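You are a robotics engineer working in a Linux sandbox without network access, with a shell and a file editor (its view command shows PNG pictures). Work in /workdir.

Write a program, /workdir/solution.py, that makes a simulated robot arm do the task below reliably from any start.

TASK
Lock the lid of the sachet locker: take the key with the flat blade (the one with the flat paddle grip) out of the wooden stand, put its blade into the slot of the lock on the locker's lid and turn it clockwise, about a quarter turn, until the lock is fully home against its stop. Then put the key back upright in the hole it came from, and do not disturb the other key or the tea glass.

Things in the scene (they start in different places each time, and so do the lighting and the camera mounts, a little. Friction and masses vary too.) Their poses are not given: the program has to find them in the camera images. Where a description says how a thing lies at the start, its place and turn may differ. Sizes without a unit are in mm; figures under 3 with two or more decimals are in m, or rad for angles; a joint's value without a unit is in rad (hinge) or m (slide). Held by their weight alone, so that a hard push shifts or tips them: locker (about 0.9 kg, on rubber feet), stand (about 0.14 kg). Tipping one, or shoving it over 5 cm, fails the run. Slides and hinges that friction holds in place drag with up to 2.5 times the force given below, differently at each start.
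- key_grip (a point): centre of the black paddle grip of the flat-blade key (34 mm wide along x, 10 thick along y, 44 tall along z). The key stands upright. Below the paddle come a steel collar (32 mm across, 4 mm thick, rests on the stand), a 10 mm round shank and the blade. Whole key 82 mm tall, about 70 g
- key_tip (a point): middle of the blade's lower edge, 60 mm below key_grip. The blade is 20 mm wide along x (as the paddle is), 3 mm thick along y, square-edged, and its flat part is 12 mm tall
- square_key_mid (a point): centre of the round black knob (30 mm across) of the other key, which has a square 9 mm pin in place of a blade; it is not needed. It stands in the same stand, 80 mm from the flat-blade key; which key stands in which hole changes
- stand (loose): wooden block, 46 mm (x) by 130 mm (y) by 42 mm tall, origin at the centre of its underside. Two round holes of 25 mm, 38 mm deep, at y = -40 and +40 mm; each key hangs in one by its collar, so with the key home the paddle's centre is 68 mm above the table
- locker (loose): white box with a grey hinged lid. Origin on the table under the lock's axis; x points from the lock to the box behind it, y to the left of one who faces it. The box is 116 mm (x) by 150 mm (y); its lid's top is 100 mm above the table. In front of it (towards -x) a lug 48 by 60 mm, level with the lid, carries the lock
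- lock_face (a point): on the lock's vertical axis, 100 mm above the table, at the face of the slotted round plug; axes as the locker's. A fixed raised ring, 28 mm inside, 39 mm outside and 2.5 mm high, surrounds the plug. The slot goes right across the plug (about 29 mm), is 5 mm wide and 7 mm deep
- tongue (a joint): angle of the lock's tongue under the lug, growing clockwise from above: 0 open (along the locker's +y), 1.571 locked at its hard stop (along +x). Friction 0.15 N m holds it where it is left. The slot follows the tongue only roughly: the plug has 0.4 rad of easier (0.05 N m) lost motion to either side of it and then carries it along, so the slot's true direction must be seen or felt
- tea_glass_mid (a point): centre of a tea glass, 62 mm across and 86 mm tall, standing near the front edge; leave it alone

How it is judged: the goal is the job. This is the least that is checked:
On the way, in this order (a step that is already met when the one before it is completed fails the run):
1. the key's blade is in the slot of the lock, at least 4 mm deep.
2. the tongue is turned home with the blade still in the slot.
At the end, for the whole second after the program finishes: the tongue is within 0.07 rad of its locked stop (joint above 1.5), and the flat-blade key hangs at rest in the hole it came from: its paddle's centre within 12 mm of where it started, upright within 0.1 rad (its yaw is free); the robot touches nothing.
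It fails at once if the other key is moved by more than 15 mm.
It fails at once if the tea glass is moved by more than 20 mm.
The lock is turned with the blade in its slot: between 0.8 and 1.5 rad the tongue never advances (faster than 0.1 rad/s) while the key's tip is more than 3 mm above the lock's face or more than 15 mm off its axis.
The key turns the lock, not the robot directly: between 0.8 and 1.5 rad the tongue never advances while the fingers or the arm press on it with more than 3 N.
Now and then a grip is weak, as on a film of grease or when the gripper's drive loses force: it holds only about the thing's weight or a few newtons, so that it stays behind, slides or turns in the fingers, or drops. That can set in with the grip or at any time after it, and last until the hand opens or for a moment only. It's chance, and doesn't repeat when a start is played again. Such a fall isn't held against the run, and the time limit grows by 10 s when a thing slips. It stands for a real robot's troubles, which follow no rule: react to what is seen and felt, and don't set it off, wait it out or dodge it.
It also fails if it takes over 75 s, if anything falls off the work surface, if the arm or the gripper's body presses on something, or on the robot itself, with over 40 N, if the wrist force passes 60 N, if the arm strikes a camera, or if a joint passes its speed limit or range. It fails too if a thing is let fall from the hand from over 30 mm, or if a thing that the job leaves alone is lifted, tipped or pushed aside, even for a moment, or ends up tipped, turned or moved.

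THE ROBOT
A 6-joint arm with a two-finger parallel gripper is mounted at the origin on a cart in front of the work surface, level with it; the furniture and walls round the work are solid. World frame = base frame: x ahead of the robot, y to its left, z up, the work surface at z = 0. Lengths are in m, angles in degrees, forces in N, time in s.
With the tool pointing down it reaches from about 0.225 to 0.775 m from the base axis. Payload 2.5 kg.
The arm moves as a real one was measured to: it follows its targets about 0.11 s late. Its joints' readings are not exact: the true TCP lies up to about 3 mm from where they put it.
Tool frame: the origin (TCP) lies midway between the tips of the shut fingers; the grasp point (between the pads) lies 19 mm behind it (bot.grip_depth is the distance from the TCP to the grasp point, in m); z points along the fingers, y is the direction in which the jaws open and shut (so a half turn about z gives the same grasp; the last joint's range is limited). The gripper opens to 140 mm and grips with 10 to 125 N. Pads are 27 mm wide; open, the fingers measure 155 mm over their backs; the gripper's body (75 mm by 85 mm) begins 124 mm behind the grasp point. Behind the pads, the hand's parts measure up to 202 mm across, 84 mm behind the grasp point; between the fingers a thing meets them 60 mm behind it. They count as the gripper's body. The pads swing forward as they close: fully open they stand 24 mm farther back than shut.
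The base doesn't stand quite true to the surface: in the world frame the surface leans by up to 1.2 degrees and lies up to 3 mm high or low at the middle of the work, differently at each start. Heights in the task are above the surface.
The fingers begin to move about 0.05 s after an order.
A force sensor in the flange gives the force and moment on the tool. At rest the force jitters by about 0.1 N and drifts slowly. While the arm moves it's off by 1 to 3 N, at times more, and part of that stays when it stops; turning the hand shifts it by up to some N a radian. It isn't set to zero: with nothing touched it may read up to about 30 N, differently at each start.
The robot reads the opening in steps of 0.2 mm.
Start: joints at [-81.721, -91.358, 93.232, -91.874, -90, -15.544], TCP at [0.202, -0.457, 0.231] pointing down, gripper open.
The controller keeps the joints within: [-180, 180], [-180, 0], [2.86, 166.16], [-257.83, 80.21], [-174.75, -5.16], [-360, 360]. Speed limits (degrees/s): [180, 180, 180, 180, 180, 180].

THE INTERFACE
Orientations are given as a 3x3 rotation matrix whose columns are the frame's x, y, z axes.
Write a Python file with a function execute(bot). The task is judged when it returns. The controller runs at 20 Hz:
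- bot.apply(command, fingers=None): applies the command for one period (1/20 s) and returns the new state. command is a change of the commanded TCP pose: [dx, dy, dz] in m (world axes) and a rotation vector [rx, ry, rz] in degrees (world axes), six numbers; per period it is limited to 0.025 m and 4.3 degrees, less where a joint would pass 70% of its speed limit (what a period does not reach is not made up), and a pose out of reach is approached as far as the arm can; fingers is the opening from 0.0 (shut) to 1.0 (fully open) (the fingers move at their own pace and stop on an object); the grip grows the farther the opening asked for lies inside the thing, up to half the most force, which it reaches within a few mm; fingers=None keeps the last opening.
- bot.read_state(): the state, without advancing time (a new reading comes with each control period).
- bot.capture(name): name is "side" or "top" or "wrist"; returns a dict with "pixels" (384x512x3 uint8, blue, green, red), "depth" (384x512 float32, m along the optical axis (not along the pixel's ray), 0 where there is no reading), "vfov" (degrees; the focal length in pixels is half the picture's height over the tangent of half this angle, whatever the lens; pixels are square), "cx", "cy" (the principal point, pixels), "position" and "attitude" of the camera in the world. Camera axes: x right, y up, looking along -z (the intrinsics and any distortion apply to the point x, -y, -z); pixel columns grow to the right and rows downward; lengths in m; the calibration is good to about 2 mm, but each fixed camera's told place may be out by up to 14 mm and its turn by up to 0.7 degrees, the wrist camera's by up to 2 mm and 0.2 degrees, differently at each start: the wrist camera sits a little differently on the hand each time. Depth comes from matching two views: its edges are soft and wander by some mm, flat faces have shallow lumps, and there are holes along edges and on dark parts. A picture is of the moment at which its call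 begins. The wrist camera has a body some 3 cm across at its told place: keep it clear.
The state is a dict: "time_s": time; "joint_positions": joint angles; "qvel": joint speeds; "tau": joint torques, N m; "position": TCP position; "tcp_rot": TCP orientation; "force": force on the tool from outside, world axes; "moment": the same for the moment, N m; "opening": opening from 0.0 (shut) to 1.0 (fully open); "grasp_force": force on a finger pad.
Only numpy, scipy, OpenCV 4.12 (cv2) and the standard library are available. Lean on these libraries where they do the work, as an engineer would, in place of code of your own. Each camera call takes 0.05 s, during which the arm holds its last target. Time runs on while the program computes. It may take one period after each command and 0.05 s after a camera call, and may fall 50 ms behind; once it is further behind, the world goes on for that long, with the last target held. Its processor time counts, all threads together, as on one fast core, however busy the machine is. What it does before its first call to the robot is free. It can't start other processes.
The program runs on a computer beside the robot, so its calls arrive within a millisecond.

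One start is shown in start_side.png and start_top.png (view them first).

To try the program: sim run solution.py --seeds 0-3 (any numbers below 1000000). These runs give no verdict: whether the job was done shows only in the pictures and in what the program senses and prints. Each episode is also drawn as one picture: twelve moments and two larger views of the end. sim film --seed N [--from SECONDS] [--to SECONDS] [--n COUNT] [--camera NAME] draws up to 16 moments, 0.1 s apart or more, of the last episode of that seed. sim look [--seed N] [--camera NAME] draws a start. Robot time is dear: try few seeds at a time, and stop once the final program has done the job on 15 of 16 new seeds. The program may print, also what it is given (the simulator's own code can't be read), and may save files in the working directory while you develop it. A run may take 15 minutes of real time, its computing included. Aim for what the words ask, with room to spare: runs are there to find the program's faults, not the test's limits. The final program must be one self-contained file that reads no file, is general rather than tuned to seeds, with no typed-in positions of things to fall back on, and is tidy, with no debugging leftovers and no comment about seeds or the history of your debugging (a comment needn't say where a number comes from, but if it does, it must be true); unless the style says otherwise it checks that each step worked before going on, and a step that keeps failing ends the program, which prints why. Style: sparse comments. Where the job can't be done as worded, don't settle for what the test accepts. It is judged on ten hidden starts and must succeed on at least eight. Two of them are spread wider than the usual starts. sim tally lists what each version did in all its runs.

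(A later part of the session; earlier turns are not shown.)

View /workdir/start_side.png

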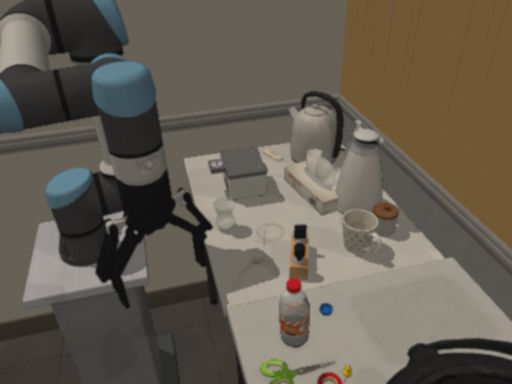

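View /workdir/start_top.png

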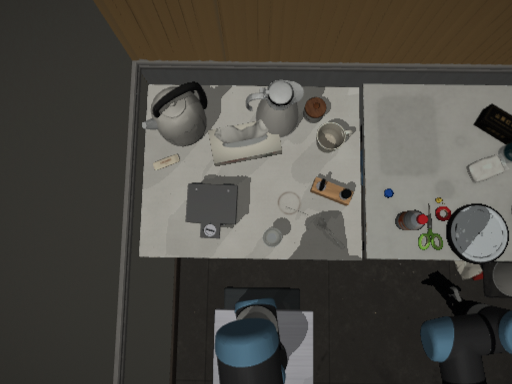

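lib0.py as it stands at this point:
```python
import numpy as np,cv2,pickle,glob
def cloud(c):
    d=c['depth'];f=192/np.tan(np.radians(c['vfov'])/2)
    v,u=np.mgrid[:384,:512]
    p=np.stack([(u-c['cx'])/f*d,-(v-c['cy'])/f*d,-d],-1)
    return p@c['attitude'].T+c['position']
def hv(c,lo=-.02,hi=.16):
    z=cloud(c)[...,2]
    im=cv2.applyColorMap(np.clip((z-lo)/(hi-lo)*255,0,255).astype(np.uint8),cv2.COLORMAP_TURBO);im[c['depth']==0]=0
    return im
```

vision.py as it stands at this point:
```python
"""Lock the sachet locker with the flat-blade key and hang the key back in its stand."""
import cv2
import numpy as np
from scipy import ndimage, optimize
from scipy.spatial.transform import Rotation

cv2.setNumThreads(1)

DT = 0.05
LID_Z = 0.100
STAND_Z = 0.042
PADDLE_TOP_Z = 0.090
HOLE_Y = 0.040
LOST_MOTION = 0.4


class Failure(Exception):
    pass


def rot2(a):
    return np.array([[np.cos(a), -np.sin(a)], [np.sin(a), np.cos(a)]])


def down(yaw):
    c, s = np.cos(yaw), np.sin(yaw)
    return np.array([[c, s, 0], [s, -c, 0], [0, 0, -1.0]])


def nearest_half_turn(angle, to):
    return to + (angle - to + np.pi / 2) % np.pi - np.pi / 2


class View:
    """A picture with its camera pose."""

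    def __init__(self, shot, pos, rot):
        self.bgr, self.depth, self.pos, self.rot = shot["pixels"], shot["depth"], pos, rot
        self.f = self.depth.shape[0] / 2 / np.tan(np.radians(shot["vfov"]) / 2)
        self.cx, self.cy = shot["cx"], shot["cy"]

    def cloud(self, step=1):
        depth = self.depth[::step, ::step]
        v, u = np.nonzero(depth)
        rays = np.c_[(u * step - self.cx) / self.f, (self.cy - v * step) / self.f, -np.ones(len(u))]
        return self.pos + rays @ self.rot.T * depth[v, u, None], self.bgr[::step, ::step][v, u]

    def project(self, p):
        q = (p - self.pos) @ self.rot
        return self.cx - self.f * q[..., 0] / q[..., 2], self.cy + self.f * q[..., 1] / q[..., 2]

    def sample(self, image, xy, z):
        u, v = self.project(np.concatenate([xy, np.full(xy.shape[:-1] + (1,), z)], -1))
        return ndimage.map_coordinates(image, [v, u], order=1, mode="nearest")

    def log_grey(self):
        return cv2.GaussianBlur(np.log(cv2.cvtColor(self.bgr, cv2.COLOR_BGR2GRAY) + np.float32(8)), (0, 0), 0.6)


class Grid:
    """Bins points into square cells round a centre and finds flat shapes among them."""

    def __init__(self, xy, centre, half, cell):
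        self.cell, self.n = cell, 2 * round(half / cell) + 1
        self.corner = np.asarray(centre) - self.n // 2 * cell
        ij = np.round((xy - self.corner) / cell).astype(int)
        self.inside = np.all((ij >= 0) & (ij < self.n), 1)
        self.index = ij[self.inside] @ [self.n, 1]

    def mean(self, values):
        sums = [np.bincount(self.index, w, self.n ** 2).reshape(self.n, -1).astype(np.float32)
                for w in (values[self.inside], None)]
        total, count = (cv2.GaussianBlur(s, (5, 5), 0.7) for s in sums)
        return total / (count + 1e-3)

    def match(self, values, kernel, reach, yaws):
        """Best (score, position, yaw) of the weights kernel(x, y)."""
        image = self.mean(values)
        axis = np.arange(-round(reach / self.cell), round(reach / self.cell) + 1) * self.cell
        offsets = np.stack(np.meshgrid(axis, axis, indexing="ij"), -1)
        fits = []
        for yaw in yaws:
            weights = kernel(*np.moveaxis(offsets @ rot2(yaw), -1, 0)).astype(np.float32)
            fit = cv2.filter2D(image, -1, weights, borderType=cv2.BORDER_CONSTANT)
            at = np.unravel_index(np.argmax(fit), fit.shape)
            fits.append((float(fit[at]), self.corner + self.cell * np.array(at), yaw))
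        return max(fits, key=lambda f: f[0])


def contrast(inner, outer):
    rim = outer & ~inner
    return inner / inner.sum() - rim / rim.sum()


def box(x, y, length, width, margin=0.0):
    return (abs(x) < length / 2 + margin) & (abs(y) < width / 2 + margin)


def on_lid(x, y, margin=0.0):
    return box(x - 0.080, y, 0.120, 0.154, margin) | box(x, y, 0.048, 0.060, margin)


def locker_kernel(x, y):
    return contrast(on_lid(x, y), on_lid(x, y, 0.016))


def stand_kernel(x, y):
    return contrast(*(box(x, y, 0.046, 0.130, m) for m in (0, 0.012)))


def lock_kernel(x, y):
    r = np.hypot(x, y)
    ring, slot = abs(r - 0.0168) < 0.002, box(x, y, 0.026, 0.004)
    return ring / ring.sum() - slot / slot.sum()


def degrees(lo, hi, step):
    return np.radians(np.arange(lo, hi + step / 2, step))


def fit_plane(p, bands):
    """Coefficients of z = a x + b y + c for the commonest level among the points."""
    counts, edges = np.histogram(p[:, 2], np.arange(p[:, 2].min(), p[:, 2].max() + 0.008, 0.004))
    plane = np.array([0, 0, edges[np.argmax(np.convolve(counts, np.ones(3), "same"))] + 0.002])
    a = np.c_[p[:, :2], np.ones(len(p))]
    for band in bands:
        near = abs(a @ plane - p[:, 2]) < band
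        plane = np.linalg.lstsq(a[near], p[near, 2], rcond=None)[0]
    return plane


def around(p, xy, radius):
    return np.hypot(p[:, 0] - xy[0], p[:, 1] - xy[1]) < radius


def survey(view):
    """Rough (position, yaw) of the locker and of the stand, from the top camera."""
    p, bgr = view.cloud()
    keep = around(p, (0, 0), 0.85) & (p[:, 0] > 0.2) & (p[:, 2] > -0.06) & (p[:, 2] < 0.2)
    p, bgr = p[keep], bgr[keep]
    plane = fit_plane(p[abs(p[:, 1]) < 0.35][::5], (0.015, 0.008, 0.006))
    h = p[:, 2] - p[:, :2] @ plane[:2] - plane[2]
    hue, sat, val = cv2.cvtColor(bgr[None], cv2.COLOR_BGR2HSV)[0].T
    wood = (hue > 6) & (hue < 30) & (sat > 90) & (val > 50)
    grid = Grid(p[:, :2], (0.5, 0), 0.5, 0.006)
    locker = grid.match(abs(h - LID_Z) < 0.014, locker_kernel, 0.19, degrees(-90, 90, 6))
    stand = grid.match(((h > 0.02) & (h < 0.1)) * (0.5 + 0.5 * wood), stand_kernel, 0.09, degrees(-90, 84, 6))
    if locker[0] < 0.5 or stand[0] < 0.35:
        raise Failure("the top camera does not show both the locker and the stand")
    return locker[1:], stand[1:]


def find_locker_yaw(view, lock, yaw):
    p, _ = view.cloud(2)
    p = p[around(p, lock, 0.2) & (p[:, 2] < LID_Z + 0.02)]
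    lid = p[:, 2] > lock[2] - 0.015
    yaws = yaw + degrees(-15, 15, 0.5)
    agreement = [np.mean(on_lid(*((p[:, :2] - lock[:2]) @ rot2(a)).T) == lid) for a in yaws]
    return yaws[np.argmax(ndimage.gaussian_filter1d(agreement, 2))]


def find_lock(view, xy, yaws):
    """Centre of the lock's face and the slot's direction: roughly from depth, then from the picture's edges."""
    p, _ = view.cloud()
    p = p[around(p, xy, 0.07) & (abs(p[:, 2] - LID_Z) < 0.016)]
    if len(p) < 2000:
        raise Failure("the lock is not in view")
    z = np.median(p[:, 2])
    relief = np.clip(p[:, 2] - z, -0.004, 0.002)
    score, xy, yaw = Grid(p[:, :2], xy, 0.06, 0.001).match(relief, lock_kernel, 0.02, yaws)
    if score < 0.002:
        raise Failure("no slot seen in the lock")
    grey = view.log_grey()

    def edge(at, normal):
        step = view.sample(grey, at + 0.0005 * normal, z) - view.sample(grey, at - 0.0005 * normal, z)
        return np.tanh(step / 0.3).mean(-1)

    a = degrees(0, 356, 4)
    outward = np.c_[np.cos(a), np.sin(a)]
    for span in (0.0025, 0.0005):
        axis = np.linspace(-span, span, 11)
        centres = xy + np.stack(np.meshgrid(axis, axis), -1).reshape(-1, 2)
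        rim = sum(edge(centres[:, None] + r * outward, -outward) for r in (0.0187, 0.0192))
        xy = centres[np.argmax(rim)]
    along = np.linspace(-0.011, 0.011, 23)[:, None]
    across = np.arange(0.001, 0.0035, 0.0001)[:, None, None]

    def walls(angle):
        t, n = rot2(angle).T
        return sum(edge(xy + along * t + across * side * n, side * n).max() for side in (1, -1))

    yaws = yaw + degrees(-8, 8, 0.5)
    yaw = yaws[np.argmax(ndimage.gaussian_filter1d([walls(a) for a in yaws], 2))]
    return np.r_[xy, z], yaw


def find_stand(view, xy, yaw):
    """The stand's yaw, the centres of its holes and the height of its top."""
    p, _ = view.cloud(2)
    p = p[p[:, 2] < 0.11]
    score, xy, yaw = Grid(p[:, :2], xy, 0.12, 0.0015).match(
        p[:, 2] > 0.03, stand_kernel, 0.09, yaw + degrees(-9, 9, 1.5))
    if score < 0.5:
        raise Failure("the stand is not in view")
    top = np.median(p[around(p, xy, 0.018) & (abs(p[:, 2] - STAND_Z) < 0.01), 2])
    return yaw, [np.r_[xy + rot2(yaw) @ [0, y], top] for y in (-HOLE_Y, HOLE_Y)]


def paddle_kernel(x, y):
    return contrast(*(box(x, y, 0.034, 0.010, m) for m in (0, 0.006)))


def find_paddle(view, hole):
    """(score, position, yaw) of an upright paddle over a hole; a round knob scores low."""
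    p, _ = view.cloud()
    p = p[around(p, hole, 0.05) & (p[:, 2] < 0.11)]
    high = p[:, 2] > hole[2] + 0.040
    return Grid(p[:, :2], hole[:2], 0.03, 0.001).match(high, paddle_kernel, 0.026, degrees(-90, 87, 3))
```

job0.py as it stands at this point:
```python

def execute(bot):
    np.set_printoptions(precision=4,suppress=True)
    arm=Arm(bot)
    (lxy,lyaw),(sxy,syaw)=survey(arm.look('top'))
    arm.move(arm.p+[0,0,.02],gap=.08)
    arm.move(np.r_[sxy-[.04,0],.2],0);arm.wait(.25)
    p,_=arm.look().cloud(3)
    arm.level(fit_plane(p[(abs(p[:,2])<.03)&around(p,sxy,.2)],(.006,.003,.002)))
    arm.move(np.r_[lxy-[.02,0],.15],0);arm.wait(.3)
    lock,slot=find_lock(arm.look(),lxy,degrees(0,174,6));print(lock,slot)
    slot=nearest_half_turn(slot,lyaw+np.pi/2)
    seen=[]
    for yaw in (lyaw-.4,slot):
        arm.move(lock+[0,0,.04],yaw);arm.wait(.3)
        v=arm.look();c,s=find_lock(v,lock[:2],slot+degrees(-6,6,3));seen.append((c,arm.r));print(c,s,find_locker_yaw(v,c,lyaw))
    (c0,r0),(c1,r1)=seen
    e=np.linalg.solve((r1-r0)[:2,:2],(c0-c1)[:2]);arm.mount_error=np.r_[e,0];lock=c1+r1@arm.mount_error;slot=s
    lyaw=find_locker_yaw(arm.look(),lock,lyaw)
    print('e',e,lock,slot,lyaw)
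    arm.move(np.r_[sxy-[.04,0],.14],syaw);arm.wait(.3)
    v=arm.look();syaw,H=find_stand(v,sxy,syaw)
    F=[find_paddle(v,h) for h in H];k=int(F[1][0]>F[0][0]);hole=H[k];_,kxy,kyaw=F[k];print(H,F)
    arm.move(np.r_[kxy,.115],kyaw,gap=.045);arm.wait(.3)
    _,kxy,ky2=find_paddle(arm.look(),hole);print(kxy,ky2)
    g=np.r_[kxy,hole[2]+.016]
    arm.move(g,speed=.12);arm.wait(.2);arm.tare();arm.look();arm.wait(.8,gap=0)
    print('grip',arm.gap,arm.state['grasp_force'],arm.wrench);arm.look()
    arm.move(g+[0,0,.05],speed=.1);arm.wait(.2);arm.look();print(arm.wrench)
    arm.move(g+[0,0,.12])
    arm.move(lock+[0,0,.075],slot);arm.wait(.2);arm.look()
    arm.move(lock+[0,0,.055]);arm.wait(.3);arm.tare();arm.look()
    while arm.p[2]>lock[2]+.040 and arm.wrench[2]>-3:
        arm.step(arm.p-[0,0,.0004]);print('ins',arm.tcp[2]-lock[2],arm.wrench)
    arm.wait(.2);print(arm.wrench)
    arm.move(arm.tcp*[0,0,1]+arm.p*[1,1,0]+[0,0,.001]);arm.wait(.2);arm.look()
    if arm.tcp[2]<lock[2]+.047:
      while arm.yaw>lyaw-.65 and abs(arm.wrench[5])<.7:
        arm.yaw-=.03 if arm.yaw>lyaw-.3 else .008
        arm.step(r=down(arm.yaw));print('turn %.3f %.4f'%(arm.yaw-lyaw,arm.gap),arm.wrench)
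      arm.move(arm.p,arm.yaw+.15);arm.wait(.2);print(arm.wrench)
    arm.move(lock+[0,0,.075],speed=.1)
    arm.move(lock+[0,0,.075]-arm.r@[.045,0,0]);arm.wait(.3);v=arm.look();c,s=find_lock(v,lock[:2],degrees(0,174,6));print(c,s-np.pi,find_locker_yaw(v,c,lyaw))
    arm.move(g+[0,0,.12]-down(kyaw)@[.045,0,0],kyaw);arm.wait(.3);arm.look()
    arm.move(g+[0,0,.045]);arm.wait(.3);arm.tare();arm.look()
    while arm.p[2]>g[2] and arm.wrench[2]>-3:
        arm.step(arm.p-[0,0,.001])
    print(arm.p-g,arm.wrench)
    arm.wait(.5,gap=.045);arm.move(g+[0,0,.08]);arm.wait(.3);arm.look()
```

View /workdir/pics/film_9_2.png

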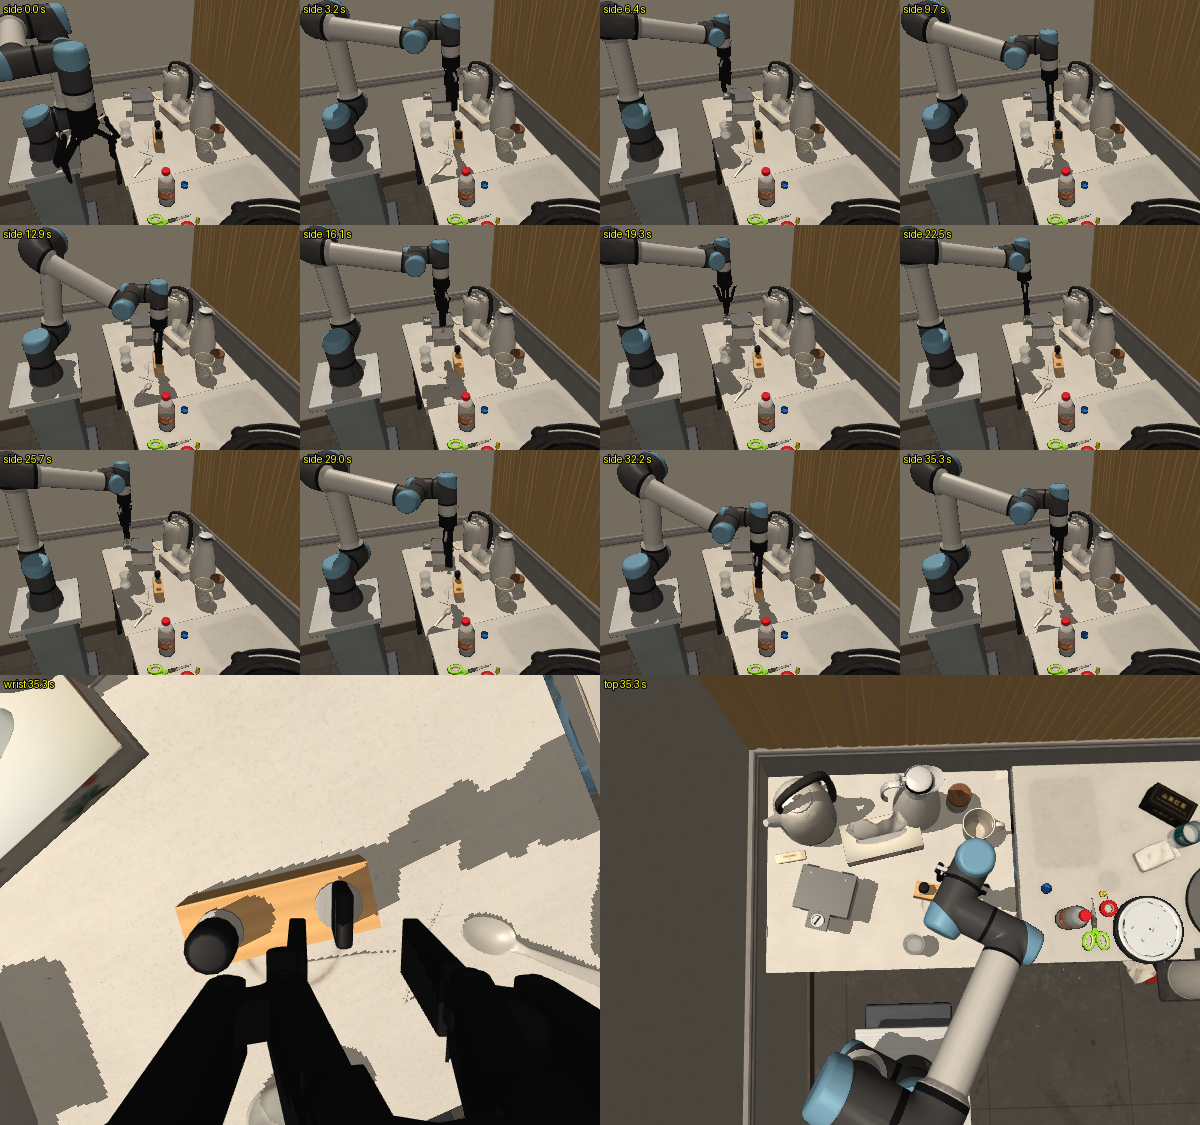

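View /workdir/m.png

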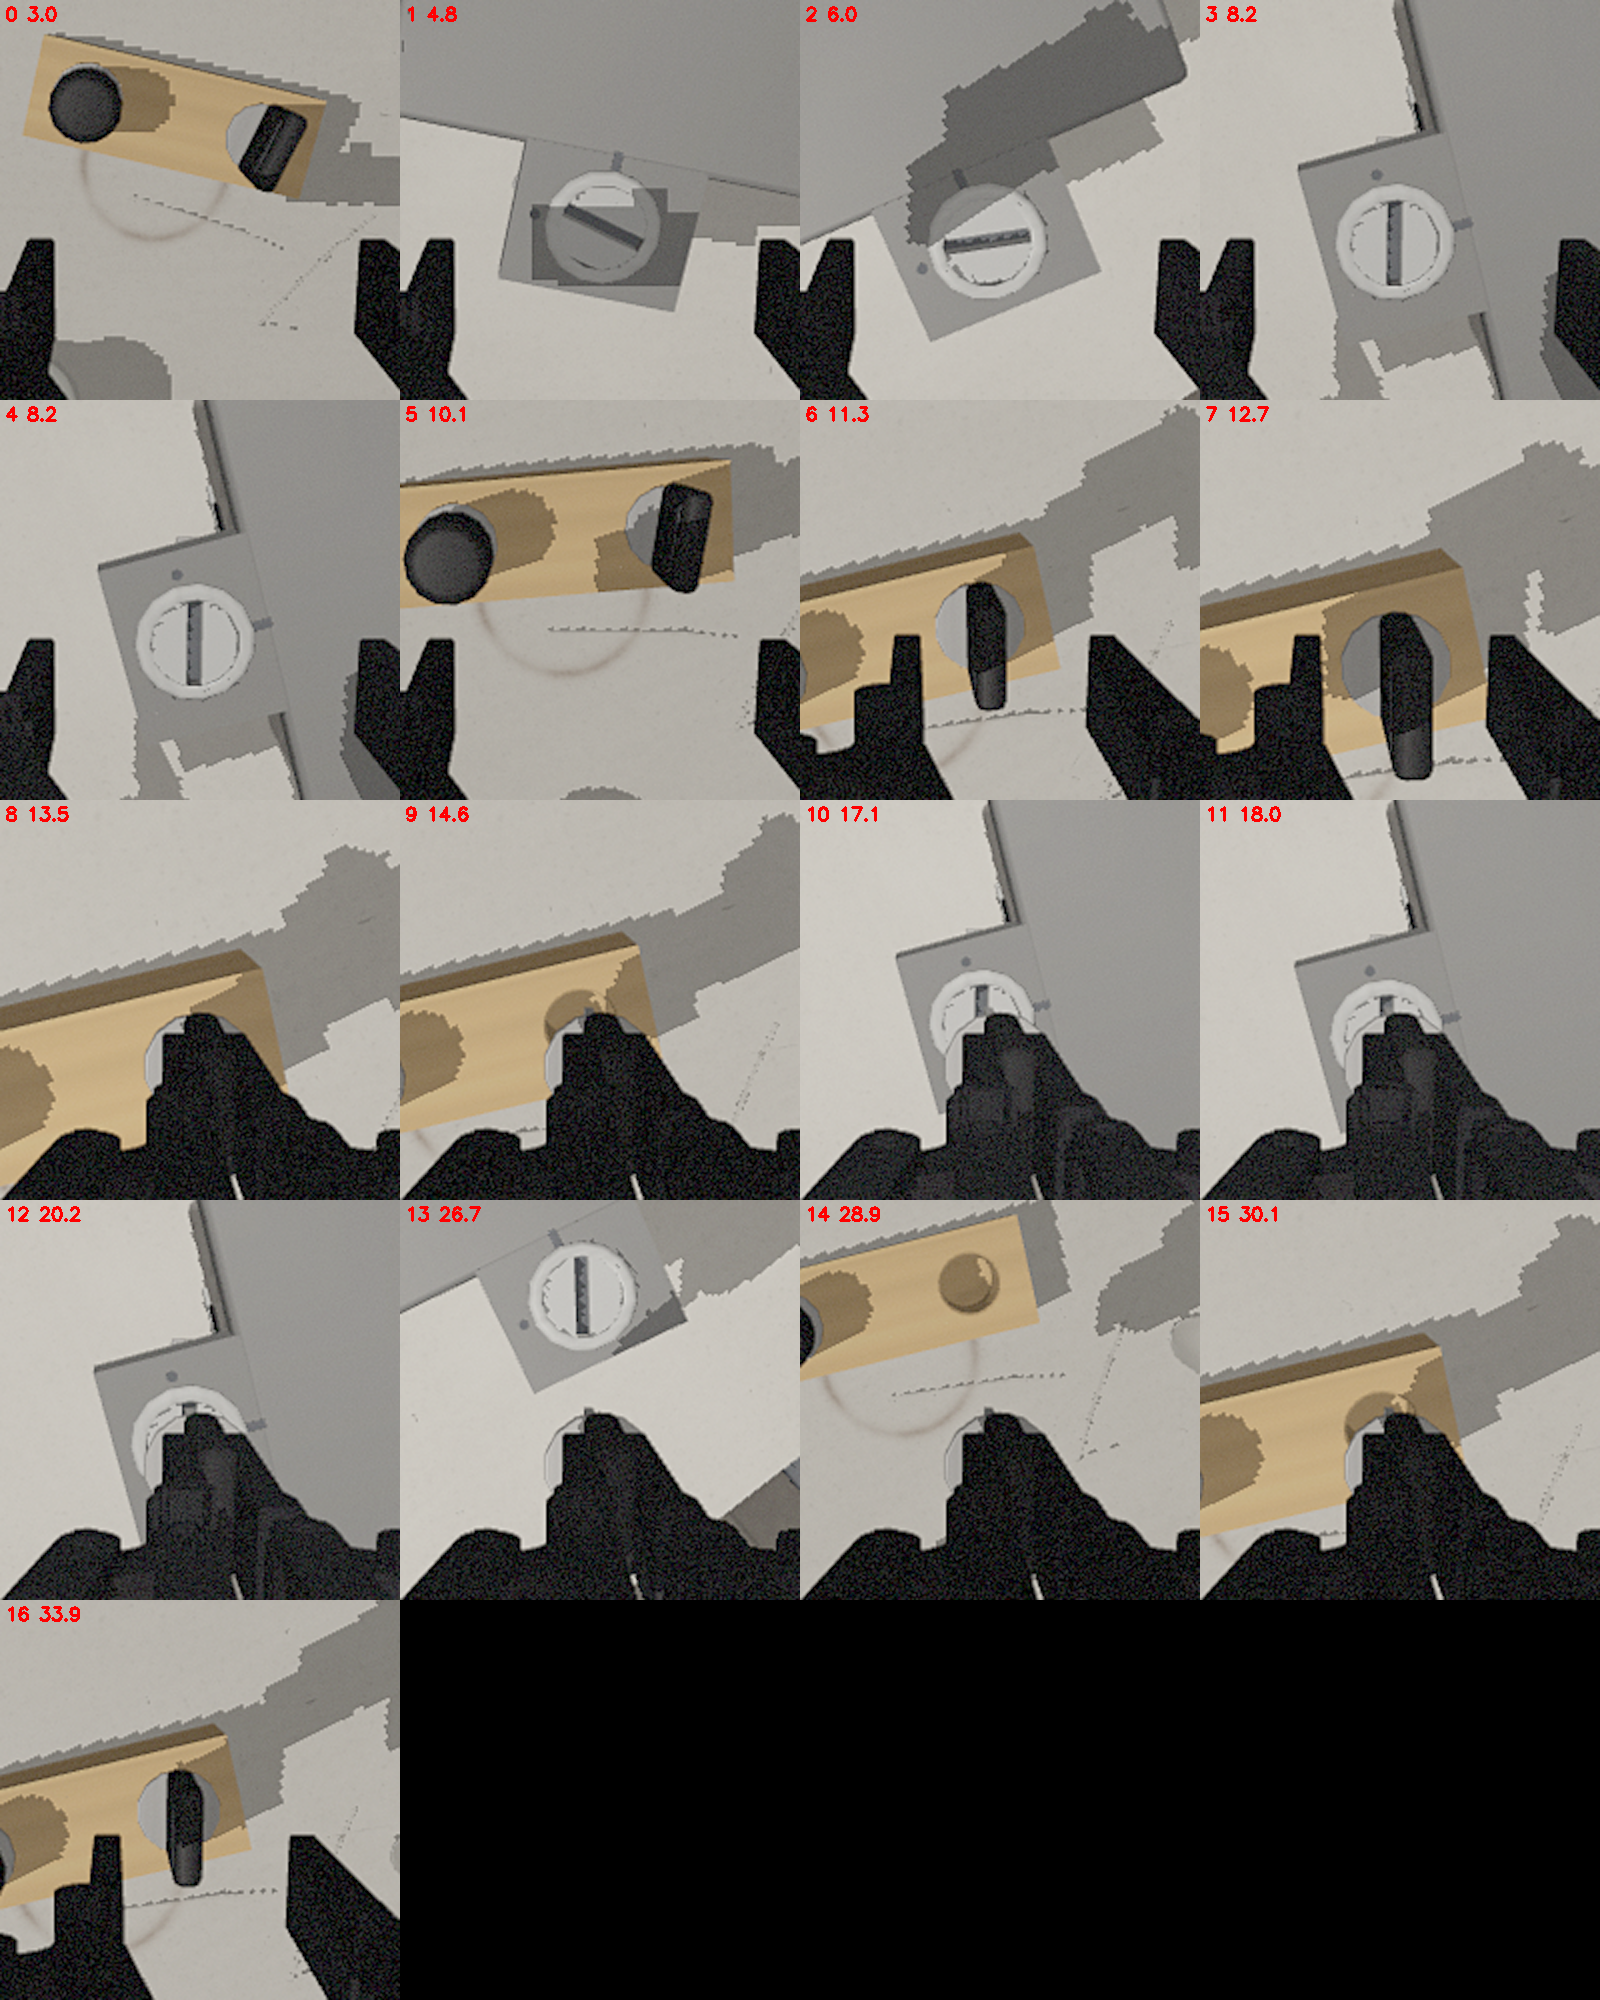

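```bash
cd /workdir; cat > t3.py <<'E'
from lib0 import *
import sys
log,sh=pickle.load(open('d/r_219030692.pkl','rb'))
sh=[s for s in sh if s[0]=='wrist']
r1=[];r2=[]
for i in (8,9,10,13,14):
    n,s,c=sh[i]
    P=(cloud(c)-s['position'])@s['tcp_rot']
    z=P[...,2];im=cv2.applyColorMap(np.clip((z+.04)/.1*255,0,255).astype(np.uint8),cv2.COLORMAP_TURBO);im[c['depth']==0]=0
    f=lambda a:cv2.resize(a[180:260,260:340],None,fx=4,fy=4,interpolation=cv2.INTER_NEAREST)
    r1.append(f((255*(c['pixels']/255)**.5).astype(np.uint8)));r2.append(f(im))
    print(np.round(z[215,268:285]*1000)); print(np.round(z[190:235,302]*1000));print(c['pixels'][190:205,302,1])
cv2.imwrite('m.png',np.vstack([np.hstack(r1),np.hstack(r2)]))
for c,f,s in log:
    if 12.6<s['time_s']<14.7 or 31.8<s['time_s']<33:print('%.2f %.1f %.1f'%(s['time_s'],s['opening']*140,s['grasp_force']),s['force'].round(1),s['position'].round(4))
E
python3 t3.py
```

View /workdir/m.png

```text
[ 17.  15.  17.  16.  16.  15.  14.  13.  12.  12.  10.   9.   5.  -4.
 -10. -17. -20.]
[  16.   17.   15.   16.   16.   13.   11.    7.    5.    1.   -3.   -4.
   -7. -224. -224. -224. -224.  -19.  -21.  -22.  -25.  -27.  -26.  -27.
 -224. -224. -224.  -31.  -31.  -30.  -31.  -32.  -32.  -32.  -32.  -33.
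  -34.  -36.  -39.  -39.  -43.  -48.  -53.  -59.  -65.]
[88 73 75 76 79 87 37  0 13  0  5  5  2  7  6]
[  66.   65.   65.   63.   57. -224. -224.   22.   16.   12.   12.   10.
    6. -224.   -9.  -13.  -18.]
[  73.   74.   77. -224. -224. -224. -224. -224.   11.    3.   -2.   -5.
   -8.  -11.  -13. -224. -224. -224.  -21.  -22.  -23.  -25.  -27.  -28.
  -28. -224. -224. -224.  -32.  -30.  -32.  -33.  -32.  -33.  -31.  -32.
  -34.  -36.  -38.  -41.  -44. -224. -224. -224. -224.]
[120 121 120 110 107 102  49   0   6   2   2   8   0   8   5]
[  73. -224.   66.   60. -224. -224. -224.   19.   15.   11.   12.   11.
    7.    1.   -6.  -13.  -18.]
[  74.   75.   74.   73.   68.   56.   40.   21.    8.    1.   -2.   -5.
   -9.  -12.  -12.  -17.  -17.  -20.  -20.  -23.  -23.  -25.  -26.  -27.
  -29.  -28.  -31.  -30.  -31.  -31.  -32.  -32.  -30. -224.  -33.  -33.
  -33.  -35.  -36.  -40.  -44.  -52.  -57.  -64.  -67.]
[165 163 161 164 167 182  86   0   6  10  13  16   0  19  18]
[ 174.  173.  166.  144. -224. -224.   36.   20.   15.   13.   11.    9.
    1.   -7.  -13.  -17.  -18.]
[ 175.  175.  174.  168. -224. -224. -224.   39.   15.    4.   -2.   -3.
   -6.   -9.  -10.  -13.  -15.  -16.  -19.  -20.  -22.  -24.  -24.  -26.
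  -27.  -30.  -30.  -31.  -31.  -31.  -32.  -32.  -33.  -33.  -34.  -34.
  -36.  -37.  -39.  -42.  -47. -224.  -58.  -63.  -69.]
[172 172 171 171 173 186  91   0   7   7  14   1   5   0  14]
[ 175.  171.  151. -224. -224.   42.   25.   17.   13.   12.   10.    7.
    1.   -5.  -10.  -14.  -18.]
[ 179.  177.  173.  157.  128. -224.   50.   23.    7.    1.   -2.   -6.
   -8.  -11.  -13.  -15.  -18.  -19.  -20.  -22.  -22.  -25.  -25.  -27.
  -27.  -29.  -30.  -31.  -31.  -31.  -32. -224. -224.  -32.  -33.  -34.
  -35.  -38.  -39.  -43.  -45. -224. -224. -224. -224.]
[144 142 143 145 148 160  74   0  12   9   0   8   0  14  16]
12.62 45.0 0.0 [  0.3  -1.9 -13.1] [ 0.5205 -0.1265  0.0559]
12.67 45.0 0.0 [ -0.2  -2.3 -13.4] [ 0.5205 -0.1265  0.0558]
12.77 45.0 0.0 [  0.1  -2.1 -13.1] [ 0.5205 -0.1265  0.0559]
12.82 35.0 0.0 [ -0.   -2.3 -13.2] [ 0.5205 -0.1265  0.0559]
12.87 22.6 0.0 [ -0.   -2.  -12.8] [ 0.5205 -0.1265  0.0558]
12.92 10.1 1.3 [  1.   -0.5 -11.9] [ 0.5205 -0.1265  0.0559]
12.97 7.8 62.4 [  0.2  -2.4 -10.9] [ 0.5207 -0.1266  0.0561]
13.02 7.8 62.5 [  0.2  -2.5 -10.7] [ 0.5207 -0.1266  0.0561]
13.07 7.8 62.5 [  0.3  -2.3 -11. ] [ 0.5207 -0.1266  0.0561]
13.12 7.8 62.5 [  0.1  -2.1 -10.9] [ 0.5207 -0.1266  0.0561]
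13.17 7.8 62.5 [  0.2  -2.2 -10.4] [ 0.5207 -0.1266  0.0561]
13.22 7.8 62.5 [  0.2  -2.1 -10.9] [ 0.5207 -0.1266  0.0561]
13.27 7.8 62.5 [  0.2  -2.2 -10.8] [ 0.5207 -0.1266  0.0561]
13.32 7.8 62.5 [  0.3  -2.2 -10.7] [ 0.5207 -0.1266  0.0561]
13.37 7.8 62.5 [ -0.   -2.1 -10.7] [ 0.5207 -0.1266  0.0561]
13.42 7.8 62.5 [ -0.   -2.3 -10.7] [ 0.5207 -0.1266  0.0561]
13.47 7.8 62.5 [ -0.1  -2.1 -10.8] [ 0.5207 -0.1266  0.0561]
13.52 7.8 62.5 [  0.2  -2.2 -10.8] [ 0.5207 -0.1266  0.0561]
13.62 7.8 62.4 [  0.6  -2.2 -11.2] [ 0.5207 -0.1266  0.0561]
13.67 7.8 62.1 [  0.5  -2.1 -14.4] [ 0.5205 -0.1265  0.0562]
13.72 7.8 62.1 [  0.2  -2.3 -14.8] [ 0.5204 -0.1265  0.0568]
13.77 7.8 62.1 [  0.6  -1.9 -15.6] [ 0.5203 -0.1265  0.0583]
13.82 7.8 62.1 [  0.4  -2.4 -14.6] [ 0.5203 -0.1265  0.0606]
13.87 7.8 62.1 [  0.1  -2.  -15.2] [ 0.5203 -0.1266  0.0637]
13.92 7.8 62.1 [  0.6  -1.8 -15.1] [ 0.5204 -0.1266  0.0673]
13.97 7.8 62.1 [ -0.4  -1.3 -14.6] [ 0.5204 -0.1266  0.0714]
14.02 7.8 62.1 [ -0.7  -2.9 -15.1] [ 0.5204 -0.1267  0.0758]
14.07 7.8 62.1 [  0.4  -1.9 -14.4] [ 0.5204 -0.1268  0.0803]
14.12 7.8 62.1 [  0.1  -1.5 -14.8] [ 0.5204 -0.1268  0.0849]
14.17 7.8 62.1 [  1.3  -2.2 -13.9] [ 0.5205 -0.1269  0.0894]
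14.22 7.8 62.1 [ -0.3  -1.4 -14.9] [ 0.5205 -0.1269  0.0935]
14.27 7.8 62.1 [ -0.5  -1.5 -14.6] [ 0.5205 -0.127   0.0973]
14.32 7.8 62.1 [  0.3  -0.7 -13.7] [ 0.5205 -0.127   0.1004]
14.37 7.8 62.1 [  0.2  -2.2 -14. ] [ 0.5205 -0.127   0.1029]
14.42 7.8 62.1 [  0.5  -1.7 -14. ] [ 0.5205 -0.1271  0.1045]
14.47 7.8 62.1 [ -0.2  -1.7 -14.2] [ 0.5205 -0.1271  0.1053]
14.52 7.8 62.1 [  0.1  -1.9 -14.7] [ 0.5204 -0.1271  0.1056]
14.57 7.8 62.1 [  0.3  -1.8 -14.5] [ 0.5204 -0.127   0.1057]
14.67 7.8 62.1 [  0.5  -1.3 -14.4] [ 0.5203 -0.127   0.1058]
31.84 7.8 62.1 [ -0.2  -1.5 -14.5] [ 0.5204 -0.1266  0.0699]
31.89 7.8 62.1 [ -0.1  -1.3 -14.3] [ 0.5204 -0.1266  0.0689]
31.94 7.8 62.1 [ -0.8  -1.7 -13.8] [ 0.5204 -0.1266  0.0679]
31.99 7.8 62.1 [ -0.3  -1.8 -14.5] [ 0.5204 -0.1266  0.0669]
32.04 7.8 62.1 [ -0.7  -1.8 -14. ] [ 0.5204 -0.1266  0.0659]
32.09 7.8 62.1 [ -0.6  -2.3 -14.4] [ 0.5204 -0.1266  0.0649]
32.14 7.8 62.1 [  0.   -1.9 -14.1] [ 0.5204 -0.1266  0.0639]
32.19 7.8 62.1 [  0.1  -1.5 -14.3] [ 0.5205 -0.1266  0.0629]
32.24 7.8 62.1 [ -0.4  -1.9 -14. ] [ 0.5204 -0.1265  0.0619]
32.29 7.8 62.1 [  0.2  -1.8 -14.2] [ 0.5205 -0.1265  0.0609]
32.34 7.8 62.1 [  0.3  -2.  -13.9] [ 0.5205 -0.1265  0.0599]
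32.39 7.8 62.1 [ -0.6  -1.8 -14.5] [ 0.5205 -0.1265  0.0589]
32.44 7.8 62.1 [ -0.9  -1.7 -14. ] [ 0.5205 -0.1265  0.0579]
32.49 7.8 62.1 [ -1.3  -2.2 -14.1] [ 0.5205 -0.1265  0.0569]
32.54 17.8 0.0 [ -1.   -2.  -13.1] [ 0.5204 -0.1265  0.0563]
32.59 30.2 0.0 [ -1.2  -2.4 -13. ] [ 0.5205 -0.1265  0.056 ]
32.64 42.5 0.0 [ -1.   -2.  -13.1] [ 0.5205 -0.1265  0.0559]
32.69 45.0 0.0 [ -0.7  -2.2 -13.1] [ 0.5205 -0.1265  0.0559]
32.74 45.0 0.0 [ -1.1  -2.1 -13.1] [ 0.5205 -0.1265  0.0558]
32.79 45.0 0.0 [ -0.9  -2.1 -13.1] [ 0.5205 -0.1265  0.0559]
32.84 45.0 0.0 [ -0.9  -1.8 -13. ] [ 0.5205 -0.1265  0.0559]
32.89 45.0 0.0 [ -1.   -2.3 -12.9] [ 0.5205 -0.1265  0.0559]
32.94 45.0 0.0 [ -0.8  -2.5 -13.1] [ 0.5205 -0.1265  0.0558]
32.99 45.0 0.0 [ -0.8  -2.3 -13.1] [ 0.5205 -0.1265  0.0559]
```

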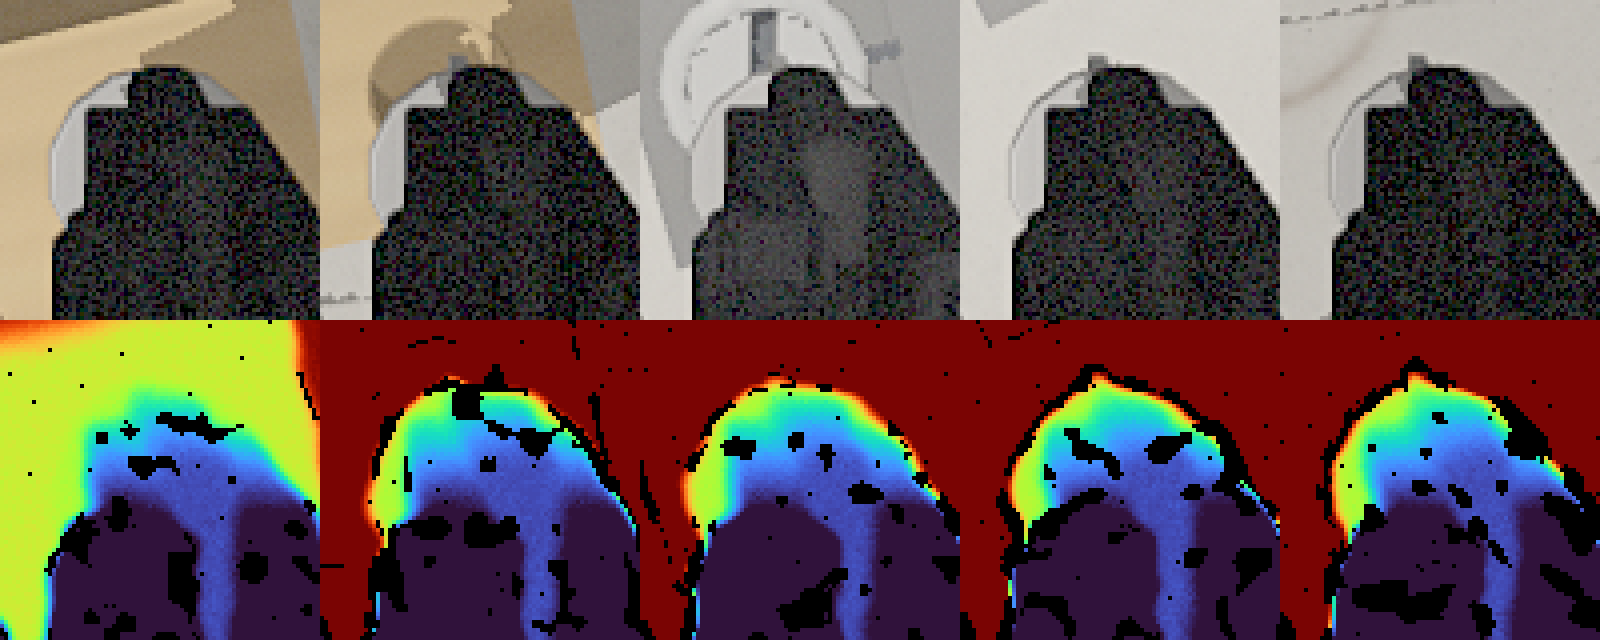

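```bash
cd /workdir; cat > t4.py <<'E'
import pickle,glob,time,sys
from vision import *
np.set_printoptions(precision=4,suppress=True,linewidth=200)
V=lambda c:View(c,c['position'],c['attitude'])
def locker_yaw(view, lock, yaw):
    grey=view.log_grey()
    run=np.linspace(0,1,30)[:,None]
    shifts=np.arange(-.003,.003,.0002)[:,None,None]
    def line(a,b):return np.array(a)+run*np.subtract(b,a)
    edges=[(np.r_[line((.022,-.07),(.022,-.035)),line((.022,.035),(.022,.07))],(1,0)),(line((-.024,-.027),(-.024,.027)),(1,0))]
    for s in(-1,1):edges+=[(line((.03,s*.077),(.12,s*.077)),(0,1)),(line((-.02,s*.03),(.018,s*.03)),(0,1))]
    def sc(a):
        out=[]
        for pts,n in edges:
            at=lock[:2]+(pts+shifts*np.array(n))@rot2(a).T;n=rot2(a)@n
            st=np.tanh((view.sample(grey,at+.0005*n,lock[2])-view.sample(grey,at-.0005*n,lock[2]))/.3).mean(-1)
            out.append((abs(st).max(),shifts.ravel()[abs(st).argmax()]))
        return np.array(out)
    ys=yaw+degrees(-4,4,.25)
    y=ys[np.argmax(ndimage.gaussian_filter1d([sc(a)[:,0].sum() for a in ys],1.5))]
    print(sc(y).T)
    return y
log,sh=pickle.load(open('d/r_219030692.pkl','rb'))
sh=[s for s in sh if s[0]=='wrist']
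for i in (1,2,3,4,13):
    v=V(sh[i][2]);c,s=find_lock(v,(.454,.247),degrees(0,174,6));y=find_locker_yaw(v,c,-.2);print(i,c,s,y,locker_yaw(v,c,y))
for k,f in enumerate(sorted(glob.glob('d/e1_*'))):
    top,sh,log=pickle.load(open(f,'rb'))
    L,S=survey(V(top))
    for n,s,c in sh[2:-1]:
        v=V(c);c,s=find_lock(v,L[0],degrees(0,174,6));y=find_locker_yaw(v,c,L[1]);print(n,c,s,y,locker_yaw(v,c,y))
E
python3 t4.py
```

```text
[[0.8268 0.8287 0.5393 0.7307 0.8291 0.93  ]
 [0.0006 0.0004 0.0004 0.0002 0.0012 0.001 ]]
1 [0.4521 0.246  0.1033] 1.1082840750163994 -0.19127335374002835 -0.2
[[ 0.9551  0.8029  0.5612  0.6776  0.824   0.7729]
 [ 0.0008  0.0002 -0.0008 -0.0002  0.     -0.0002]]
2 [0.4524 0.2472 0.1033] 1.117010721276371 -0.2174532925199433 -0.19563667687001418
[[0.926  0.7338 0.2548 0.0413 0.9078 0.8652]
 [0.0002 0.     0.0004 0.0006 0.0012 0.0002]]
3 [0.4533 0.245  0.1034] 1.1082840750163994 -0.19127335374002835 -0.2
[[0.9267 0.7289 0.2014 0.0345 0.9073 0.8643]
 [0.0002 0.     0.0002 0.0006 0.0012 0.0002]]
4 [0.4533 0.245  0.1034] 1.1082840750163994 -0.19127335374002835 -0.2
[[ 0.873   0.8589  0.2387  0.3304  0.8381  0.7309]
 [ 0.0002  0.0004  0.001   0.      0.0004 -0.0002]]
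13 [0.4525 0.2481 0.1033] 2.4870941840919194 -0.22617993877991496 -0.24799655442984408
[[0.8921 0.3806 0.8408 0.5329 0.8682 0.8421]
 [0.0006 0.0002 0.0006 0.0004 0.0006 0.0004]]
lock.2 [0.3483 0.2435 0.1081] 1.2042771838760875 -0.22689280275926282 -0.23125612588924865
[[0.9419 0.3839 0.7729 0.6548 0.7816 0.6844]
 [0.0004 0.0002 0.0012 0.0004 0.0004 0.0006]]
lock.125 [0.3485 0.2434 0.1079] 1.213003830136059 -0.2181661564992912 -0.23125612588924865
[[ 0.8978  0.1542  0.3779  0.2432  0.9001  0.6999]
 [-0.0018 -0.001   0.001   0.0006  0.0004  0.0008]]
lock.125b [0.3491 0.242  0.1077] 1.1955505376161157 -0.20943951023931953 -0.23125612588924865
[[ 0.7429  0.6676  0.715   0.5316  0.4586  0.6926]
 [-0.0002  0.      0.001   0.0006  0.001   0.0002]]
lock.2 [0.4495 0.2551 0.1032] 1.7889624832941877 0.24434609527920614 0.23561944901923448
[[0.8383 0.7177 0.5971 0.7226 0.4203 0.8815]
 [0.     0.     0.0016 0.0008 0.001  0.0004]]
lock.125 [0.4497 0.2551 0.103 ] 1.7889624832941877 0.24434609527920614 0.23561944901923448
[[ 0.8475  0.8033  0.3722  0.4528  0.7141  0.7458]
 [-0.0026 -0.0002  0.001   0.0002  0.001   0.0016]]
lock.125b [0.4488 0.2526 0.1028] 1.7889624832941877 0.24434609527920614 0.23125612588924868
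```

```bash
cd /workdir; python3 - <<'E'
s=open('vision.py').read()
a=s.index('def find_locker_yaw');b=s.index('def find_lock(')
s=s[:a]+'''def find_locker_yaw(view, lock, yaw):
    """The turn about the lock that lays the lid's outline on edges in the picture."""
    grey = view.log_grey()
    outline = [(np.linspace((-0.024, -0.027), (-0.024, 0.027), 24), (1, 0))]
    for side in (-1, 1):
        outline += [(np.linspace((0.022, side * 0.035), (0.022, side * 0.070), 24), (1, 0)),
                    (np.linspace((0.030, side * 0.0775), (0.120, side * 0.0775), 24), (0, 1)),
                    (np.linspace((-0.020, side * 0.030), (0.018, side * 0.030), 24), (0, 1))]
    points = np.array([line for line, _ in outline])
    normals = np.array([normal for _, normal in outline])[:, None]
    points = points + np.linspace(-0.0012, 0.0012, 7)[:, None, None, None] * normals

    def fit(angle):
        turn = rot2(angle).T
        return abs(view.edge(grey, lock[:2] + points @ turn, normals @ turn, lock[2])).max(0).sum()

    return best_of(fit, yaw + degrees(-12, 12, 0.25), 2)


'''+s[b:]
s=s.replace('''    def sample(self, image, xy, z):
        u, v = self.project(np.concatenate([xy, np.full(xy.shape[:-1] + (1,), z)], -1))
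        return ndimage.map_coordinates(image, [v, u], order=1, mode="nearest")
''','''    def sample(self, image, xy, z):
        u, v = self.project(np.concatenate([xy, np.full(xy.shape[:-1] + (1,), z)], -1))
        return ndimage.map_coordinates(image, [v, u], order=1, mode="nearest")

    def edge(self, grey, xy, normal, z):
        """How steadily the picture brightens towards the normal along each row of points: -1 to 1."""
        step = self.sample(grey, xy + 0.0005 * normal, z) - self.sample(grey, xy - 0.0005 * normal, z)
        return np.tanh(step / 0.3).mean(-1)
''')
s=s.replace('''    def edge(at, normal):
        step = view.sample(grey, at + 0.0005 * normal, z) - view.sample(grey, at - 0.0005 * normal, z)
        return np.tanh(step / 0.3).mean(-1)

''','').replace("    grey = view.log_grey()\n\n    a =","    grey = view.log_grey()\n    a =")
s=s.replace("edge(centres[:, None] + r * outward, -outward)","view.edge(grey, centres[:, None] + r * outward, -outward, z)")
s=s.replace("sum(edge(xy + along * t + across * side * n, side * n)","sum(view.edge(grey, xy + along * t + across * side * n, side * n, z)")
s=s.replace('''    yaws = yaw + degrees(-8, 8, 0.5)
    yaw = yaws[np.argmax(ndimage.gaussian_filter1d([walls(a) for a in yaws], 2))]
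    return np.r_[xy, z], yaw''','''    return np.r_[xy, z], best_of(walls, yaw + degrees(-8, 8, 0.5), 2)''')
s=s.replace('''def fit_plane''','''def best_of(score, candidates, smoothing):
    return candidates[np.argmax(ndimage.gaussian_filter1d([score(c) for c in candidates], smoothing))]


def fit_plane''')
open('vision.py','w').write(s)
s=open('job0.py').read()
a=s.index("    while arm.p[2]>lock[2]+.040");b=s.index("    arm.move(lock+[0,0,.075],speed=.1)")
s=s[:a]+'''    while arm.p[2]>lock[2]+.040 and arm.wrench[2]>-2.5:
        arm.step(arm.p-[0,0,.0003])
    z=arm.tcp[2];print('depth',.05-z+lock[2],arm.wrench)
    arm.step(np.r_[arm.p[:2],z+.0008]);arm.wait(.2);arm.look()
    if arm.tcp[2]<lock[2]+.047:
      while arm.yaw>lyaw-.61:
        arm.yaw-=.03 if arm.yaw>lyaw-.4 else .008
        arm.step(r=down(arm.yaw))
      arm.look();y=arm.yaw;print('press',arm.state['time_s'])
      for i in range(28):
        arm.yaw-=.008*(i>17)
        arm.step(arm.p+[0,0,np.clip(-(arm.wrench[2]+6)*2e-5,-2e-4,2e-4)],down(arm.yaw))
      arm.move(arm.p+[0,0,.001],arm.yaw+.1);arm.wait(.2)
'''+s[b:]
open('job0.py','w').write(s)
E
cat vision.py motion.py job0.py wrap.py > e2.py; sim run e2.py --seeds 3-7
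```

```text
seed 3: ran (34.08 s, 0.88 s of it while the program computed)
  peaks (forces smoothed over 0.04 s; joint_speed as a share of its limit): {'wrist_N': 5.18, 'joint_speed': 0.49}
  printed:
    [0.3676 0.2179 0.1008] 1.143190660056286
    [0.3678 0.2178 0.1008] 1.1519173063162573 0.04799655442984406
    [0.3675 0.2175 0.1007] 1.1431906600562858 0.04799655442984406
    e [0.0001 0.0003] [0.3678 0.2175 0.1007] 1.1431906600562858 0.04799655442984406
    [array([ 0.4256, -0.0834,  0.0422]), array([ 0.4214, -0.0036,  0.0422])] [(0.8082842230796814, array([ 0.4266, -0.0844]), np.float64(0.0)), (0.4731450378894806, array([ 0.4214, -0.0076]), np.float64(-0.47123889803846897))]
    [ 0.4256 -0.0844] 0.0
    grip 0.007802000000000001 62.17162370681763 [-0.4302 -0.0207 -2.7301 -0.0336  0.0048 -0.0041]
    [ 0.0641 -0.0617  0.9762 -0.0023  0.0035  0.001 ]
    depth 0.0069128770090308295 [-0.3236  0.6183 -5.5914  0.2327 -0.204   0.0101]
    press 22.6667
    [0.3683 0.2184 0.1008] -0.4450589592585543 -0.039269908169872414
    [ 0.  0. -0.] [-0.233   0.529  -0.0062 -0.0037 -0.      0.0016]
    LOG d/r_219314826.pkl
seed 4: ran (35.63 s, 1.03 s of it while the program computed)
  peaks (forces smoothed over 0.04 s; joint_speed as a share of its limit): {'wrist_N': 5.72, 'joint_speed': 0.51}
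  printed:
    [0.4659 0.2418 0.1012] 1.1955505376161157
    [0.4659 0.2414 0.1013] 1.1868238913561444 -0.2007128639793479
    [0.4654 0.2417 0.1012] 1.1868238913561444 -0.1963495408493621
    e [-0.0003  0.0002] [0.4655 0.2414 0.1012] 1.1868238913561444 -0.1963495408493621
    [array([ 0.4886, -0.1224,  0.0423]), array([ 0.4844, -0.0426,  0.0423])] [(0.4691735506057739, array([ 0.4896, -0.1284]), np.float64(0.47123889803846897)), (0.8249877691268921, array([ 0.4844, -0.0426]), np.float64(0.0))]
    [ 0.4834 -0.0436] 0.0
    grip 0.007968 62.12711691856384 [-0.2658  0.1187 -2.5893 -0.0495 -0.0156  0.0013]
    [-0.1062 -0.0265  1.6278 -0.0016 -0.0057 -0.0008]
    depth 0.0071735622344199085 [-0.1892 -0.4108 -5.1701  0.2929 -0.1944 -0.0095]
    press 24.2167
    [0.4664 0.2419 0.1012] -0.6719517620178168 -0.2661627109291353
    [ 0.  0. -0.] [ 0.2206  0.3081 -0.6196 -0.0197 -0.0031 -0.0018]
    LOG d/r_219324634.pkl
seed 5: ran (34.89 s, 1.04 s of it while the program computed)
  peaks (forces smoothed over 0.04 s; joint_speed as a share of its limit): {'wrist_N': 6.57, 'joint_speed': 0.44}
  printed:
    [0.4166 0.1576 0.1009] 1.064650843716541
    [0.416  0.1569 0.1009] 1.064650843716541 -0.10035643198967395
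    [0.4161 0.1588 0.1009] 1.0559241974565694 -0.10035643198967395
    e [-0.0013 -0.0004] [0.4151 0.1579 0.1009] 1.0559241974565694 -0.09599310885968813
    [array([ 0.4072, -0.2118,  0.0419]), array([ 0.4218, -0.1332,  0.0419])] [(0.8219609260559082, array([ 0.4082, -0.2108]), np.float64(-0.3665191429188092)), (0.4564725160598755, array([ 0.4278, -0.1332]), np.float64(1.361356816555577))]
    [ 0.4072 -0.2098] -0.3665191429188092
    grip 0.007802000000000001 62.25288391113281 [ 0.2362 -0.3697 -2.8932  0.0349 -0.0292 -0.0083]
    [-0.2141  0.2676  1.5679 -0.063   0.0124 -0.0149]
    depth 0.006871045912866872 [-1.5763 -1.3293 -5.9468  0.4749 -0.3783 -0.0302]
    press 23.2917
    [0.416  0.1582 0.101 ] -0.5585053606381853 -0.15271630954950385
    [ 0.  0. -0.] [ 0.6911  0.0358 -0.1802  0.0105  0.0467  0.0252]
    LOG d/r_219318659.pkl
seed 6: ran (34.95 s, 0.9 s of it while the program computed)
  peaks (forces smoothed over 0.04 s; joint_speed as a share of its limit): {'wrist_N': 4.92, 'joint_speed': 0.52}
  printed:
    [0.3995 0.1549 0.1002] 1.0821041362364843
    [0.3993 0.1549 0.1002] 1.0821041362364845 -0.05672320068981571
    [0.3999 0.1545 0.1002] 1.073377489976513 -0.05235987755982989
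    e [ 0.0004 -0.0003] [0.3998 0.155  0.1002] 1.073377489976513 -0.05235987755982989
    [array([ 0.5999, -0.1299,  0.0419]), array([ 0.5771, -0.0531,  0.0419])] [(0.7418694496154785, array([ 0.5999, -0.1299]), np.float64(0.5759586531581288)), (0.47911858558654785, array([ 0.5731, -0.0531]), np.float64(-1.0995574287564276))]
    [ 0.5989 -0.1309] 0.5235987755982988
    grip 0.0076359999999999996 62.52866864204407 [-0.2396  0.2436 -2.0633  0.0313  0.0003  0.0078]
    [-0.2587  0.3166  1.0344  0.0089  0.005   0.0036]
    depth 0.007007051957276869 [ 0.2814 -1.0338 -3.8292  0.2211 -0.1133 -0.0194]
    press 23.3417
    [0.4006 0.1557 0.1003] -0.5410520681182418 -0.13089969389957473
    [ 0.  0. -0.] [-0.4885 -0.645  -0.4463 -0.0061 -0.035   0.0292]
    LOG d/r_219327650.pkl
seed 7: ran (35.96 s, 0.51 s of it while the program computed)
  peaks (forces smoothed over 0.04 s; joint_speed as a share of its limit): {'wrist_N': 5.35, 'joint_speed': 0.44}
  printed:
    [0.3499 0.2659 0.1005] 0.9773843811168245
    [0.3503 0.2657 0.1005] 0.9686577348568525 -0.1265363707695889
    [0.3494 0.2654 0.1005] 0.9686577348568526 -0.1265363707695889
    e [0.0001 0.0007] [0.35   0.2651 0.1005] 0.9686577348568526 -0.1265363707695889
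    [array([ 0.4446, -0.2291,  0.0416]), array([ 0.4654, -0.1519,  0.0416])] [(0.45945149660110474, array([ 0.4396, -0.2331]), np.float64(-0.7330382858376184)), (0.7373145818710327, array([ 0.4674, -0.1539]), np.float64(-0.3665191429188092))]
    [ 0.4654 -0.1529] -0.4188790204786391
    grip 0.0076359999999999996 62.202816009521484 [-0.5157 -0.3913 -3.1125  0.0228 -0.0558 -0.0095]
    [-1.4863  0.5589  0.9047 -0.0128 -0.0388 -0.0092]
    depth 0.007011617707232923 [-0.5313 -0.2576 -3.2246  0.1948 -0.1837 -0.0037]
    press 24.2083
    [0.3503 0.2654 0.1005] -0.6021385919380435 -0.19634954084936207
    [ 0.  0. -0.] [ 0.8057  0.6648 -0.0563 -0.015   0.0148  0.0068]
    LOG d/r_219390861.pkl
seed 3 drawn, picture: /workdir/pics/film_14_3.png
seed 4 drawn, picture: /workdir/pics/film_14_4.png
seed 5 drawn, picture: /workdir/pics/film_14_5.png
seed 6 drawn, picture: /workdir/pics/film_14_6.png
seed 7 drawn, picture: /workdir/pics/film_14_7.png
5 run
```

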